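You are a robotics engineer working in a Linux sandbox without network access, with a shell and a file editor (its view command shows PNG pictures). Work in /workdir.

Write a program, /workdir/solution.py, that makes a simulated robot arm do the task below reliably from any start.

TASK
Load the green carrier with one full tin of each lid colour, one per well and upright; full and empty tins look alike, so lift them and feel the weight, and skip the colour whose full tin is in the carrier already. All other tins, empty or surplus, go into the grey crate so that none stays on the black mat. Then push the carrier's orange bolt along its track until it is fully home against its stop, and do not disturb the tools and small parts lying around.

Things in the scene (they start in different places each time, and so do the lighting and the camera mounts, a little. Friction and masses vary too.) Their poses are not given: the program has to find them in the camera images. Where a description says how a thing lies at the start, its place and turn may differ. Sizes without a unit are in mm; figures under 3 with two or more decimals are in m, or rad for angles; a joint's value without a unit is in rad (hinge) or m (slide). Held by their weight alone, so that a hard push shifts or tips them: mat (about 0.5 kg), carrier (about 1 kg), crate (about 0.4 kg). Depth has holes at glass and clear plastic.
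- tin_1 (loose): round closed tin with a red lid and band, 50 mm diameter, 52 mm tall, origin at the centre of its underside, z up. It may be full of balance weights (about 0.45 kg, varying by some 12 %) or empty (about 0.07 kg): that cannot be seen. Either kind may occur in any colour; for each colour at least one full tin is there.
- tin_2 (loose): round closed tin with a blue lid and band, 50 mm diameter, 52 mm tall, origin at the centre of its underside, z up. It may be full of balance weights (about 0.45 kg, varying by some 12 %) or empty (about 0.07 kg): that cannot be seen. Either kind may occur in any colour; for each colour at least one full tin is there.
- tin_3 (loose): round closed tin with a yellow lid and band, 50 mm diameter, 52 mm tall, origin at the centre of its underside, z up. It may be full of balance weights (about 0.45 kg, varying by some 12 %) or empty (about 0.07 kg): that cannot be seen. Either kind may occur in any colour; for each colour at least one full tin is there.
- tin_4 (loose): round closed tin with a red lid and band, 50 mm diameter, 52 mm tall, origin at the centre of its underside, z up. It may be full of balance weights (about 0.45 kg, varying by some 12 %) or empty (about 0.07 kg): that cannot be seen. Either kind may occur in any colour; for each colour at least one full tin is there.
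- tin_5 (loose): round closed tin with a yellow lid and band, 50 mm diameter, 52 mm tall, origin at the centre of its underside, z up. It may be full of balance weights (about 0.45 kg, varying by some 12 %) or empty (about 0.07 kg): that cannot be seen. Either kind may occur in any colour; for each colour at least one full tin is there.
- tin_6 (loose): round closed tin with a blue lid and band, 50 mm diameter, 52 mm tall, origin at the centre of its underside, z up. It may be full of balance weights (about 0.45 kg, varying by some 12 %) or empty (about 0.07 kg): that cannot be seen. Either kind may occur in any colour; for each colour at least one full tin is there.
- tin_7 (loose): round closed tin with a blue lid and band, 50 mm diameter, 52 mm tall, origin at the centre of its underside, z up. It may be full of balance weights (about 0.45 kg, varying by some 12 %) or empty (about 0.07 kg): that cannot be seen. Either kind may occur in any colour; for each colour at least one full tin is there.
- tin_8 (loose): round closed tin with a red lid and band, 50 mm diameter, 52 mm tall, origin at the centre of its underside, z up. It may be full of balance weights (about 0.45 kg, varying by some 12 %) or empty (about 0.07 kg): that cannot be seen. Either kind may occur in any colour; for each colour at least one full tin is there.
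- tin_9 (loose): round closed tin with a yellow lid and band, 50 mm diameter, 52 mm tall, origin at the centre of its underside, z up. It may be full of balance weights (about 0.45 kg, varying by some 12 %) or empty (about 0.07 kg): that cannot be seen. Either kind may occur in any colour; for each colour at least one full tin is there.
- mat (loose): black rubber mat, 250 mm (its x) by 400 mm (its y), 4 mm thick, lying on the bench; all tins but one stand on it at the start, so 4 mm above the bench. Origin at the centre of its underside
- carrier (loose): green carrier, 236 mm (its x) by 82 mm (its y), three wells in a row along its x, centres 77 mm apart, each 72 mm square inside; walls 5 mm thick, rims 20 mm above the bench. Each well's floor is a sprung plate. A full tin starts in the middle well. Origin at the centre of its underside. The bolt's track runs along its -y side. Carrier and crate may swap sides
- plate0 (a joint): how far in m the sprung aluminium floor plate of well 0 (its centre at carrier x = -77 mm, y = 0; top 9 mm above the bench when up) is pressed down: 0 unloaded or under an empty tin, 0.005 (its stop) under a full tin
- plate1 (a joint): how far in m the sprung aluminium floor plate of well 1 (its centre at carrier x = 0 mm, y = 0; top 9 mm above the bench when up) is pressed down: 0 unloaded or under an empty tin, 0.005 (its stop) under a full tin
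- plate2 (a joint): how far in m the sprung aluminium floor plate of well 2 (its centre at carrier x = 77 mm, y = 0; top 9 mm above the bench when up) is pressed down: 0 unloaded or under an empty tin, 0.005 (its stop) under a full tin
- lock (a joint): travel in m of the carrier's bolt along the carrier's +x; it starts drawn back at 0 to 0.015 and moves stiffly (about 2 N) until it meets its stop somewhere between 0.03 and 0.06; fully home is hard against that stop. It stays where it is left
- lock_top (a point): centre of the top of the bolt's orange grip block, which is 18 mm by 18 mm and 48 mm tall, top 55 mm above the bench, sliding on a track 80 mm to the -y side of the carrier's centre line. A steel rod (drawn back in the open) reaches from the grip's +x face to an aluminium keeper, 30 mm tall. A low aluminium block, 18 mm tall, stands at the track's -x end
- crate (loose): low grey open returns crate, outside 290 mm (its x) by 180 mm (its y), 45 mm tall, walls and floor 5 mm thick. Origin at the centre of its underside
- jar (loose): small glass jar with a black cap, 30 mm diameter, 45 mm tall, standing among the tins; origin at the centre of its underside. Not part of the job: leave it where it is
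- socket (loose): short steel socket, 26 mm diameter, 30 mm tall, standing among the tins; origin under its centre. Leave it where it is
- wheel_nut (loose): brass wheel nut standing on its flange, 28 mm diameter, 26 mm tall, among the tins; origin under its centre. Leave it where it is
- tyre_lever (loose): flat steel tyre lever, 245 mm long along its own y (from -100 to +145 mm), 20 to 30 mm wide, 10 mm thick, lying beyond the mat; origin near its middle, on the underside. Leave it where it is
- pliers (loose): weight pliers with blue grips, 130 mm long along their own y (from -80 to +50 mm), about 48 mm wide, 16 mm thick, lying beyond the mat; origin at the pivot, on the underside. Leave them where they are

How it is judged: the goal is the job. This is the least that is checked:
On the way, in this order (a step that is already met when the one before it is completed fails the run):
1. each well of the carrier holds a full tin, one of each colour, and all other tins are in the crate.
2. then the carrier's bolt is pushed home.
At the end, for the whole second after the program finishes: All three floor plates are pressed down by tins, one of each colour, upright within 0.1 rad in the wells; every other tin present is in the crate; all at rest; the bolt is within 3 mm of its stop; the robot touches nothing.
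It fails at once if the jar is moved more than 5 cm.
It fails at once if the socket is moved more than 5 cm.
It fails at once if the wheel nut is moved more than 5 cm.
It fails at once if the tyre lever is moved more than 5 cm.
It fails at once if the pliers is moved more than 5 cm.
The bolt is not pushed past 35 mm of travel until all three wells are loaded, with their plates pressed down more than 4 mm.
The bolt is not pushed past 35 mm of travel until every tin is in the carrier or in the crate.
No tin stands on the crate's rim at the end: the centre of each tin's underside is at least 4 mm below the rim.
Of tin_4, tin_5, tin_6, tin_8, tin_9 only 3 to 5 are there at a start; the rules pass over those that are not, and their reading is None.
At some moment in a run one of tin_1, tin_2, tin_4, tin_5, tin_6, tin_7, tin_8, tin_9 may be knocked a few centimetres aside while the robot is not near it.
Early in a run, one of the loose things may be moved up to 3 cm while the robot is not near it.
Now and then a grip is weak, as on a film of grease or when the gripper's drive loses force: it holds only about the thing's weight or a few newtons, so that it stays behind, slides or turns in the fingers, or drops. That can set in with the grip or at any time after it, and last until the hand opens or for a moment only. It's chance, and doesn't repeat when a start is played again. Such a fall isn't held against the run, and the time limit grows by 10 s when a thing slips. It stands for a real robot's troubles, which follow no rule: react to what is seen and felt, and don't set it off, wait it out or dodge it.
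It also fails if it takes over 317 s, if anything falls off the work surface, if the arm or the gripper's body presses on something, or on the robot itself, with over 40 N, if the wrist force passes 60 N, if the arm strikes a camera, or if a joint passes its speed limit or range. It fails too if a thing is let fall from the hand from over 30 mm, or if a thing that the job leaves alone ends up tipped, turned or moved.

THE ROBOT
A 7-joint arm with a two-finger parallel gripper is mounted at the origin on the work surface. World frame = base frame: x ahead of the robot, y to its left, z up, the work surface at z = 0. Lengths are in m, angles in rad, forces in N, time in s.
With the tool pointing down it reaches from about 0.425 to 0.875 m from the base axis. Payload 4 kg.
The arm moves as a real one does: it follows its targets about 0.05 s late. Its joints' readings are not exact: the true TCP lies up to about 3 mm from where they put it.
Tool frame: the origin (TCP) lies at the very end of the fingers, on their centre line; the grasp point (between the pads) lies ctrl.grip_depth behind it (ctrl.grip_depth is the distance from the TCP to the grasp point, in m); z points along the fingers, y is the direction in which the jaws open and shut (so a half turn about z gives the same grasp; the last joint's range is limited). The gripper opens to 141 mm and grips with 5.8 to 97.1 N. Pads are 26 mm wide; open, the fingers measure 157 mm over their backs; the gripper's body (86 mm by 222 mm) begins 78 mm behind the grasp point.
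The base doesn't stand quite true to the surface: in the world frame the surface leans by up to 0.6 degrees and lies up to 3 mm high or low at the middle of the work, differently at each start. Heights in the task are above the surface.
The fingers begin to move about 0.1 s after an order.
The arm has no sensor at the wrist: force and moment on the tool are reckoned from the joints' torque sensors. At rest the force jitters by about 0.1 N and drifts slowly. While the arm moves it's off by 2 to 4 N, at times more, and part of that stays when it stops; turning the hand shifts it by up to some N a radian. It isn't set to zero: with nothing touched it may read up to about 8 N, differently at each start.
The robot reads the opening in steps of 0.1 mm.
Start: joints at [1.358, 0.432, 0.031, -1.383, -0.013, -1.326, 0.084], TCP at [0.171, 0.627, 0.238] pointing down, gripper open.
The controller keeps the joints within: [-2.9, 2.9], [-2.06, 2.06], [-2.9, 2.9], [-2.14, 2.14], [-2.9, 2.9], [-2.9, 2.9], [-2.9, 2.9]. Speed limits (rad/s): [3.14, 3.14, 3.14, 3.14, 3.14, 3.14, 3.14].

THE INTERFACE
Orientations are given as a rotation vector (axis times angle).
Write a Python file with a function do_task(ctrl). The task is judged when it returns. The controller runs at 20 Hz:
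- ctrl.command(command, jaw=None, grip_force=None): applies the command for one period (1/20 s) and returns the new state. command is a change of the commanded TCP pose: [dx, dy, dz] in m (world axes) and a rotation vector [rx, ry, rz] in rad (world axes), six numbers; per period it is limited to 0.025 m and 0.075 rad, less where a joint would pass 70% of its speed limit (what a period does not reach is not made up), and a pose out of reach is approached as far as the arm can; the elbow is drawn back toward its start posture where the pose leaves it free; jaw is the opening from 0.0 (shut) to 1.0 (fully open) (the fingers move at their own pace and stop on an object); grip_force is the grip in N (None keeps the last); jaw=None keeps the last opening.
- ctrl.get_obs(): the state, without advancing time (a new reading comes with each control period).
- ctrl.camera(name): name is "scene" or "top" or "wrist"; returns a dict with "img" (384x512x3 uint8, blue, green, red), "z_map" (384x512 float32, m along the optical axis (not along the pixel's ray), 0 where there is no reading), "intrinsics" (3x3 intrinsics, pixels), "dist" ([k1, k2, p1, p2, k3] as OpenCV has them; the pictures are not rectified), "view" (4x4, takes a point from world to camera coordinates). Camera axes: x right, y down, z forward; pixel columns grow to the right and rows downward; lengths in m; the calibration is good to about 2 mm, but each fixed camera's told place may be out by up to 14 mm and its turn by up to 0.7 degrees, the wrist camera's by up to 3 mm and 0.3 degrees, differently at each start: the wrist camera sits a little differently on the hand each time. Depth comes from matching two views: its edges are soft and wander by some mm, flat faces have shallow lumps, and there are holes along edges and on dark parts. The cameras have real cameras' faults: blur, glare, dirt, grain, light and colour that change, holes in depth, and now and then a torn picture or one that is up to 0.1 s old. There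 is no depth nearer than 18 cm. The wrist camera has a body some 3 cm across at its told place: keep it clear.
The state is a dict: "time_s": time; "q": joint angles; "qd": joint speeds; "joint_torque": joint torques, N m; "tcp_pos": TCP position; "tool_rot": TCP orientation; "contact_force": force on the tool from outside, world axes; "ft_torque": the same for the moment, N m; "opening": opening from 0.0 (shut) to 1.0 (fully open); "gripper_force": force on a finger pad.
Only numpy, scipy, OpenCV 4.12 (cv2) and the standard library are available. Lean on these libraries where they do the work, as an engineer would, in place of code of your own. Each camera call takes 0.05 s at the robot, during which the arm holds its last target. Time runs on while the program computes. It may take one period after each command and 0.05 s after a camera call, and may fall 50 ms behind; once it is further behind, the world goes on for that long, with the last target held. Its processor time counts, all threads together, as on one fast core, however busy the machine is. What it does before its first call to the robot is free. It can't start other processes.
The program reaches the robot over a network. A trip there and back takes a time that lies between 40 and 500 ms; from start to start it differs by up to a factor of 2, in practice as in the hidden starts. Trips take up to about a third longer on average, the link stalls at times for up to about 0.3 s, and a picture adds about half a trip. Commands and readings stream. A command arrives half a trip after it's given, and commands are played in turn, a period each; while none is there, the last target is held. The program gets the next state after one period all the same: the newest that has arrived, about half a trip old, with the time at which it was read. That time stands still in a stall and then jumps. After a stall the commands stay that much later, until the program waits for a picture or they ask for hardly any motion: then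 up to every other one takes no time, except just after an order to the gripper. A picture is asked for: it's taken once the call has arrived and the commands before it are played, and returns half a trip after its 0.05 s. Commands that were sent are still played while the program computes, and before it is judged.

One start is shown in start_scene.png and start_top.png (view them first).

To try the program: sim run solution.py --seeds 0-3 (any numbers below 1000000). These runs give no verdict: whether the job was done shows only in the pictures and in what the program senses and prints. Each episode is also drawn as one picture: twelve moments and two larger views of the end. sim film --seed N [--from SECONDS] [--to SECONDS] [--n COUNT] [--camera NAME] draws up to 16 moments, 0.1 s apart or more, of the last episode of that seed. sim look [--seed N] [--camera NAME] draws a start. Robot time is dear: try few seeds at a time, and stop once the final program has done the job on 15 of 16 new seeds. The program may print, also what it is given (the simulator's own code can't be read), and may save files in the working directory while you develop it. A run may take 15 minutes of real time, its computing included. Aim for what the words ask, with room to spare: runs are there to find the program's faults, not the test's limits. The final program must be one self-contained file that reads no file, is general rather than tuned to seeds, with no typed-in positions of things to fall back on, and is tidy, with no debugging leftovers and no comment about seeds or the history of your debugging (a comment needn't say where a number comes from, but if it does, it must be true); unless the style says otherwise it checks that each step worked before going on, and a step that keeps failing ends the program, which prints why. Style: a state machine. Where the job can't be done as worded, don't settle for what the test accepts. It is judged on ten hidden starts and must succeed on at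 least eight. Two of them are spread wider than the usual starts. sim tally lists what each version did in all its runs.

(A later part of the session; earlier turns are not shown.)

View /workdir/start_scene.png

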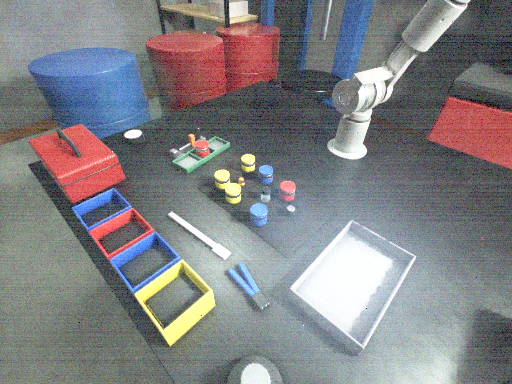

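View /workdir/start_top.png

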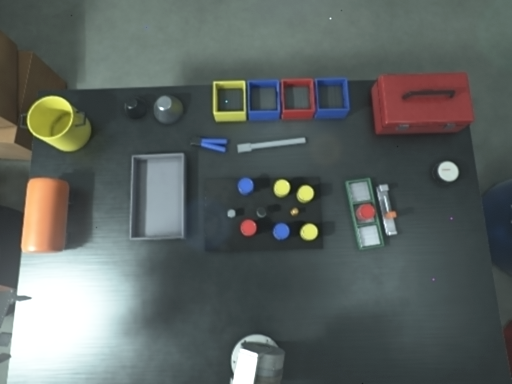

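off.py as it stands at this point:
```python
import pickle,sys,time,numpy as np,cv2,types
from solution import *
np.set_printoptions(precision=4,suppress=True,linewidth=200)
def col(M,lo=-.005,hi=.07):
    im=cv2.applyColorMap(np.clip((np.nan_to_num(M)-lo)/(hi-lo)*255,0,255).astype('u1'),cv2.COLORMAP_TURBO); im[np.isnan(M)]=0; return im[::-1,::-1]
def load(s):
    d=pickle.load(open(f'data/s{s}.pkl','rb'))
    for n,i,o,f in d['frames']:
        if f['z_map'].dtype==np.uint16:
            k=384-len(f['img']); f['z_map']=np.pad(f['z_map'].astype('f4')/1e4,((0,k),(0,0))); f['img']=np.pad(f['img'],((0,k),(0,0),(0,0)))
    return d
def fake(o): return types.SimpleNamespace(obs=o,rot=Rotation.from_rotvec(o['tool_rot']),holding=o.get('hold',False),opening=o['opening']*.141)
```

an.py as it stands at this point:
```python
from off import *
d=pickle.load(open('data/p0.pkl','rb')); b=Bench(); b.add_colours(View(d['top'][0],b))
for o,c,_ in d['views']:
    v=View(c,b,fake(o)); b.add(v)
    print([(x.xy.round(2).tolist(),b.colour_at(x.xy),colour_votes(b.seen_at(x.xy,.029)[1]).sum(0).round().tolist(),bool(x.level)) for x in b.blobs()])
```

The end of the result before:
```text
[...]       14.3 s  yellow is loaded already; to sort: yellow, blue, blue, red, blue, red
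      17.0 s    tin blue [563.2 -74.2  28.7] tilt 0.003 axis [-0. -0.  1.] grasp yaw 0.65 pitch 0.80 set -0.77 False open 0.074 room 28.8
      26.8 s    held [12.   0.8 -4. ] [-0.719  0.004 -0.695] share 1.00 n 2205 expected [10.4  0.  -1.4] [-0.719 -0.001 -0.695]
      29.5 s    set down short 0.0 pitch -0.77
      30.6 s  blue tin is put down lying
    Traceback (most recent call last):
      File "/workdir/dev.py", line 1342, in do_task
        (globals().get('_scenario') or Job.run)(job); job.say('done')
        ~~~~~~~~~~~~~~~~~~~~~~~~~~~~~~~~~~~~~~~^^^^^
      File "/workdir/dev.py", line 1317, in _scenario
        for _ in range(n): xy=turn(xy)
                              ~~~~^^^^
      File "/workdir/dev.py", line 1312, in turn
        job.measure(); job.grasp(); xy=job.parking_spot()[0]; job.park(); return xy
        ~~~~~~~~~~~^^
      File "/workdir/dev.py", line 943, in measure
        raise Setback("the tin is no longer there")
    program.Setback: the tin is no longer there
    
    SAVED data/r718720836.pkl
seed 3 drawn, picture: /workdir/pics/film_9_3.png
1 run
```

```bash
cd /workdir; cat > an.py <<'E'
from off import *
d=load(3); L=d['log']
F=[f for n,i,o,f in d['frames'][-3:]]
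cv2.imwrite('pics/a.png',np.vstack([np.hstack([f['img'][:280] for f in F]),cv2.resize(col(d['height']),(1536,819))]))
for o in L[::3]:
    if 21<o['time_s']<37.5: print('%.2f'%o['time_s'],o['tcp_pos'].round(3),((o['tcp_pos']-o['cmd'])*1000).round(0),'%.2f'%o['yaw'],o['q'].round(2),abs(o['qd']).max().round(2))
E
python3 an.py
```

View /workdir/pics/a.png

View /workdir/pics/film_9_3.png

```text
21.15 [ 0.556 -0.079  0.036] [-1. -0. -0.] 0.65 [ 0.17  0.92 -0.02 -1.33 -0.34 -1.62 -0.39] 0.02
21.30 [ 0.556 -0.079  0.036] [-1. -0. -0.] 0.65 [ 0.17  0.93 -0.02 -1.33 -0.34 -1.62 -0.39] 0.02
21.45 [ 0.555 -0.079  0.036] [-1. -0. -0.] 0.65 [ 0.17  0.93 -0.02 -1.33 -0.33 -1.62 -0.39] 0.02
21.60 [ 0.556 -0.079  0.036] [-1. -0. -1.] 0.65 [ 0.18  0.93 -0.03 -1.33 -0.33 -1.62 -0.39] 0.02
21.75 [ 0.557 -0.079  0.036] [ 0.  0. -7.] 0.65 [ 0.18  0.93 -0.03 -1.32 -0.33 -1.62 -0.39] 0.03
21.90 [ 0.556 -0.079  0.045] [ -1.  -0. -11.] 0.65 [ 0.18  0.92 -0.03 -1.32 -0.33 -1.63 -0.4 ] 0.12
22.05 [ 0.556 -0.079  0.062] [ -0.  -0. -11.] 0.65 [ 0.18  0.9  -0.04 -1.32 -0.33 -1.65 -0.41] 0.15
22.20 [ 0.557 -0.079  0.08 ] [ 0. -0. -9.] 0.65 [ 0.18  0.88 -0.04 -1.31 -0.33 -1.68 -0.42] 0.16
22.35 [ 0.557 -0.079  0.095] [ 0. -0. -6.] 0.65 [ 0.18  0.86 -0.04 -1.3  -0.33 -1.7  -0.43] 0.12
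22.50 [ 0.557 -0.079  0.105] [ 0. -0. -2.] 0.65 [ 0.19  0.85 -0.04 -1.3  -0.33 -1.71 -0.43] 0.06
22.65 [ 0.557 -0.079  0.108] [-0. -0. -0.] 0.65 [ 0.19  0.85 -0.05 -1.29 -0.33 -1.72 -0.44] 0.01
23.32 [ 0.557 -0.079  0.109] [-0. -0.  0.] 0.65 [ 0.19  0.85 -0.05 -1.29 -0.33 -1.72 -0.44] 0.0
23.48 [ 0.556 -0.079  0.109] [-1. -0.  0.] 0.65 [ 0.19  0.85 -0.05 -1.29 -0.33 -1.72 -0.44] 0.02
23.62 [ 0.559 -0.078  0.109] [-0.  1.  1.] 0.65 [ 0.19  0.84 -0.05 -1.29 -0.32 -1.71 -0.44] 0.14
23.77 [ 0.562 -0.078  0.109] [-2.  1.  0.] 0.65 [ 0.18  0.82 -0.05 -1.31 -0.31 -1.68 -0.45] 0.27
23.93 [ 0.567 -0.08   0.109] [-4.  0.  1.] 0.65 [ 0.17  0.79 -0.05 -1.33 -0.29 -1.62 -0.46] 0.44
24.07 [ 0.575 -0.082  0.11 ] [-5. -1.  1.] 0.65 [ 0.15  0.74 -0.05 -1.37 -0.26 -1.54 -0.48] 0.62
24.23 [ 0.585 -0.082  0.11 ] [-6. -1.  1.] 0.65 [ 0.11  0.68 -0.05 -1.42 -0.22 -1.44 -0.51] 0.79
24.38 [ 0.597 -0.083  0.111] [-7. -2.  2.] 0.65 [ 0.07  0.61 -0.04 -1.48 -0.16 -1.31 -0.56] 0.92
24.52 [ 0.611 -0.084  0.111] [-8. -2.  2.] 0.65 [ 0.01  0.54 -0.03 -1.55 -0.08 -1.16 -0.63] 1.0
24.68 [ 0.625 -0.085  0.111] [-8. -2.  2.] 0.65 [-0.07  0.48 -0.   -1.62  0.03 -1.01 -0.74] 0.96
24.82 [ 0.636 -0.086  0.111] [-9. -2.  2.] 0.65 [-0.17  0.43  0.04 -1.69  0.16 -0.88 -0.89] 1.12
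24.98 [ 0.649 -0.086  0.111] [-8. -2.  2.] 0.65 [-0.29  0.41  0.1  -1.75  0.33 -0.77 -1.07] 1.3
25.12 [ 0.66  -0.089  0.11 ] [-8. -4.  1.] 0.65 [-0.41  0.4   0.17 -1.8   0.51 -0.7  -1.27] 1.33
25.27 [ 0.669 -0.095  0.113] [ -7. -10.   4.] 0.65 [-0.53  0.4   0.24 -1.83  0.67 -0.67 -1.46] 1.15
25.43 [ 0.676 -0.099  0.113] [ -5. -13.   4.] 0.65 [-0.61  0.42  0.29 -1.85  0.8  -0.65 -1.61] 0.84
25.57 [ 0.68  -0.099  0.113] [ -4. -13.   3.] 0.65 [-0.66  0.43  0.32 -1.86  0.88 -0.64 -1.71] 0.48
25.73 [ 0.683 -0.099  0.113] [ -2. -13.   3.] 0.65 [-0.68  0.44  0.33 -1.87  0.92 -0.64 -1.75] 0.18
25.88 [ 0.684 -0.093  0.111] [-1. -7.  2.] 0.65 [-0.67  0.44  0.33 -1.87  0.93 -0.65 -1.76] 0.04
26.02 [ 0.684 -0.087  0.11 ] [-0. -1.  1.] 0.65 [-0.67  0.45  0.33 -1.87  0.94 -0.65 -1.77] 0.08
26.18 [ 0.684 -0.081  0.109] [-0.  5. -0.] 0.65 [-0.65  0.45  0.32 -1.87  0.94 -0.65 -1.77] 0.04
26.32 [ 0.683 -0.084  0.108] [-1.  2. -1.] 0.65 [-0.65  0.45  0.31 -1.87  0.94 -0.65 -1.77] 0.04
26.48 [ 0.684 -0.085  0.109] [-1.  1. -1.] 0.65 [-0.65  0.45  0.31 -1.86  0.95 -0.66 -1.77] 0.04
26.62 [ 0.684 -0.086  0.109] [-1.  0. -0.] 0.65 [-0.65  0.45  0.3  -1.86  0.95 -0.66 -1.78] 0.04
26.77 [ 0.684 -0.086  0.109] [-0. -0. -0.] 0.65 [-0.64  0.45  0.3  -1.86  0.95 -0.66 -1.78] 0.03
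27.04 [ 0.684 -0.086  0.11 ] [1. 0. 0.] 0.65 [-0.64  0.45  0.29 -1.86  0.96 -0.66 -1.78] 0.03
27.19 [ 0.683 -0.088  0.11 ] [2. 1. 0.] 0.65 [-0.64  0.45  0.29 -1.86  0.96 -0.66 -1.78] 0.04
27.34 [ 0.682 -0.089  0.11 ] [2. 0. 0.] 0.65 [-0.64  0.45  0.28 -1.86  0.96 -0.67 -1.79] 0.03
27.49 [ 0.681 -0.091  0.109] [ 1. -1. -0.] 0.65 [-0.64  0.45  0.28 -1.86  0.96 -0.67 -1.79] 0.03
27.64 [ 0.68  -0.09   0.109] [ 0. -1.  1.] 0.65 [-0.63  0.45  0.27 -1.86  0.97 -0.67 -1.8 ] 0.03
27.79 [ 0.68  -0.09   0.109] [ 0. -0.  4.] 0.65 [-0.63  0.45  0.27 -1.86  0.97 -0.67 -1.8 ] 0.07
27.94 [ 0.68  -0.089  0.104] [0. 0. 6.] 0.65 [-0.63  0.46  0.27 -1.87  0.98 -0.67 -1.82] 0.11
28.09 [ 0.68  -0.089  0.095] [0. 0. 6.] 0.65 [-0.63  0.47  0.27 -1.87  0.99 -0.66 -1.84] 0.16
28.24 [ 0.68  -0.09   0.084] [-0. -1.  6.] 0.65 [-0.64  0.49  0.27 -1.87  1.01 -0.64 -1.86] 0.19
28.39 [ 0.68  -0.09   0.071] [-0. -0.  7.] 0.65 [-0.64  0.51  0.27 -1.88  1.03 -0.63 -1.89] 0.22
28.54 [ 0.68  -0.09   0.059] [-0. -0.  7.] 0.65 [-0.65  0.53  0.28 -1.88  1.04 -0.61 -1.93] 0.22
28.69 [ 0.68  -0.09   0.046] [-0. -0.  6.] 0.65 [-0.65  0.55  0.29 -1.89  1.06 -0.6  -1.96] 0.21
28.84 [ 0.68  -0.09   0.035] [-0. -0.  5.] 0.65 [-0.66  0.57  0.29 -1.89  1.08 -0.59 -1.99] 0.18
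28.99 [ 0.68  -0.09   0.026] [-0. -0.  4.] 0.65 [-0.66  0.59  0.3  -1.89  1.09 -0.58 -2.01] 0.14
29.14 [ 0.68 -0.09  0.02] [-0. -0.  2.] 0.65 [-0.66  0.6   0.3  -1.89  1.1  -0.57 -2.03] 0.09
29.29 [ 0.68  -0.09   0.017] [ 0. -0.  1.] 0.65 [-0.66  0.6   0.3  -1.89  1.11 -0.57 -2.04] 0.04
29.44 [ 0.68  -0.089  0.016] [0. 0. 0.] 0.65 [-0.66  0.61  0.3  -1.89  1.11 -0.57 -2.04] 0.01
29.59 [ 0.68  -0.089  0.016] [0. 0. 0.] 0.65 [-0.66  0.61  0.3  -1.89  1.12 -0.57 -2.05] 0.02
29.74 [ 0.68  -0.09   0.015] [-0. -0. -0.] 0.65 [-0.66  0.61  0.29 -1.89  1.12 -0.57 -2.05] 0.02
29.89 [ 0.679 -0.09   0.015] [-0. -0. -1.] 0.65 [-0.66  0.61  0.29 -1.89  1.12 -0.57 -2.05] 0.02
30.04 [ 0.678 -0.088  0.016] [ -2.   1. -10.] 0.65 [-0.65  0.6   0.29 -1.89  1.12 -0.57 -2.04] 0.16
30.19 [ 0.678 -0.089  0.032] [ -2.   0. -15.] 0.65 [-0.64  0.58  0.27 -1.89  1.09 -0.59 -2.  ] 0.34
30.34 [ 0.679 -0.089  0.055] [ -1.   1. -14.] 0.65 [-0.63  0.54  0.25 -1.88  1.06 -0.62 -1.94] 0.38
30.49 [ 0.68  -0.089  0.075] [-0.  1. -7.] 0.65 [-0.61  0.5   0.24 -1.87  1.04 -0.65 -1.89] 0.24
30.64 [ 0.68  -0.089  0.084] [-0.  1. -1.] 0.65 [-0.61  0.49  0.23 -1.87  1.03 -0.66 -1.87] 0.04
30.79 [ 0.679 -0.089  0.085] [-0.  0. -2.] 0.65 [-0.61  0.49  0.23 -1.87  1.02 -0.66 -1.87] 0.04
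30.94 [ 0.678 -0.092  0.088] [-1. -2. -5.] 0.63 [-0.6   0.48  0.22 -1.87  1.01 -0.66 -1.84] 0.36
31.09 [ 0.676 -0.093  0.098] [ -0.  -4. -10.] 0.59 [-0.55  0.45  0.19 -1.87  0.96 -0.65 -1.75] 0.91
31.24 [ 0.672 -0.093  0.116] [  0.  -4. -15.] 0.52 [-0.46  0.4   0.13 -1.86  0.86 -0.63 -1.55] 1.65
31.39 [ 0.667 -0.09   0.143] [  1.  -2. -19.] 0.43 [-0.32  0.35  0.04 -1.83  0.68 -0.64 -1.25] 2.18
31.54 [ 0.662 -0.081  0.173] [  3.   6. -23.] 0.33 [-0.16  0.31 -0.06 -1.78  0.47 -0.7  -0.92] 2.04
31.69 [ 0.656 -0.079  0.209] [  3.   7. -23.] 0.23 [-0.04  0.3  -0.13 -1.69  0.29 -0.84 -0.61] 1.88
31.84 [ 0.65  -0.078  0.248] [  3.   7. -18.] 0.13 [ 0.03  0.31 -0.16 -1.57  0.17 -1.02 -0.38] 1.23
31.99 [ 0.644 -0.077  0.28 ] [  2.   6. -14.] 0.04 [ 0.05  0.34 -0.17 -1.45  0.11 -1.2  -0.23] 1.12
32.14 [ 0.639 -0.079  0.305] [  1.   4. -10.] -0.01 [ 0.05  0.37 -0.16 -1.34  0.08 -1.34 -0.13] 0.85
32.29 [ 0.636 -0.078  0.321] [ 0.  5. -5.] -0.05 [ 0.04  0.39 -0.15 -1.27  0.07 -1.44 -0.07] 0.5
32.44 [ 0.634 -0.078  0.329] [-1.  5. -1.] -0.06 [ 0.03  0.4  -0.14 -1.23  0.07 -1.49 -0.05] 0.17
32.59 [ 0.635 -0.08   0.33 ] [-0.  3. -1.] -0.06 [ 0.03  0.41 -0.13 -1.23  0.06 -1.5  -0.04] 0.06
32.74 [ 0.635 -0.082  0.329] [ 0.  1. -2.] -0.06 [ 0.02  0.41 -0.12 -1.23  0.05 -1.5  -0.04] 0.06
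32.89 [ 0.636 -0.082  0.329] [ 1.  0. -2.] -0.06 [ 0.01  0.41 -0.11 -1.23  0.05 -1.5  -0.03] 0.06
33.04 [ 0.636 -0.083  0.328] [ 2.  0. -3.] -0.06 [ 0.01  0.41 -0.1  -1.23  0.04 -1.5  -0.03] 0.06
33.19 [ 0.636 -0.083  0.326] [ 2.  0. -4.] -0.06 [ 0.    0.41 -0.09 -1.23  0.04 -1.5  -0.03] 0.05
33.34 [ 0.636 -0.083  0.327] [ 2. -0. -4.] -0.06 [-0.    0.4  -0.08 -1.23  0.04 -1.5  -0.03] 0.05
33.49 [ 0.636 -0.083  0.328] [ 1. -0. -3.] -0.06 [-0.01  0.4  -0.08 -1.23  0.03 -1.5  -0.03] 0.05
33.64 [ 0.636 -0.083  0.328] [ 1. -0. -3.] -0.06 [-0.01  0.4  -0.07 -1.24  0.03 -1.5  -0.02] 0.04
33.91 [ 0.635 -0.083  0.328] [-1.  0. -1.] -0.06 [-0.02  0.4  -0.06 -1.24  0.03 -1.5  -0.02] 0.07
34.06 [ 0.635 -0.084  0.326] [-10.   2.   6.] -0.06 [-0.02  0.4  -0.06 -1.23  0.03 -1.51 -0.02] 0.12
34.21 [ 0.653 -0.088  0.312] [-17.   5.  13.] -0.07 [-0.03  0.44 -0.05 -1.21  0.02 -1.49 -0.02] 0.36
34.36 [ 0.683 -0.098  0.285] [-22.   7.  18.] -0.07 [-0.06  0.51 -0.03 -1.17  0.02 -1.46 -0.02] 0.55
34.51 [ 0.723 -0.111  0.248] [-24.   8.  20.] -0.08 [-0.08  0.6  -0.01 -1.1   0.01 -1.44 -0.02] 0.68
34.66 [ 0.766 -0.125  0.21 ] [-20.   7.  17.] -0.08 [-0.11  0.7   0.02 -1.01 -0.01 -1.43 -0.02] 0.68
34.81 [ 0.801 -0.139  0.177] [-13.   5.  10.] -0.09 [-0.13  0.8   0.04 -0.91 -0.03 -1.43 -0.02] 0.58
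34.96 [ 0.822 -0.15   0.157] [-6. -2.  2.] -0.09 [-0.15  0.86  0.06 -0.84 -0.04 -1.44 -0.02] 0.33
35.11 [ 0.829 -0.155  0.15 ] [-1. -5. -2.] -0.09 [-0.16  0.88  0.07 -0.81 -0.05 -1.44 -0.02] 0.07
35.26 [ 0.83  -0.151  0.151] [ 0. -1. -2.] -0.09 [-0.15  0.88  0.08 -0.81 -0.06 -1.45 -0.01] 0.03
35.41 [ 0.831 -0.146  0.151] [ 1.  3. -2.] -0.09 [-0.15  0.88  0.08 -0.81 -0.06 -1.45 -0.01] 0.03
35.56 [ 0.832 -0.146  0.151] [ 2.  3. -2.] -0.09 [-0.15  0.88  0.08 -0.81 -0.06 -1.45 -0.01] 0.03
35.71 [ 0.832 -0.148  0.151] [ 2.  1. -2.] -0.09 [-0.15  0.88  0.09 -0.81 -0.07 -1.45 -0.01] 0.03
35.86 [ 0.831 -0.149  0.15 ] [ 1.  0. -3.] -0.09 [-0.16  0.88  0.09 -0.81 -0.07 -1.45 -0.01] 0.03
36.01 [ 0.83 -0.15  0.15] [ 0. -0. -3.] -0.09 [-0.16  0.88  0.1  -0.82 -0.07 -1.45 -0.01] 0.02
36.16 [ 0.83  -0.15   0.151] [ 0. -0. -2.] -0.09 [-0.16  0.88  0.1  -0.82 -0.07 -1.45 -0.01] 0.02
```

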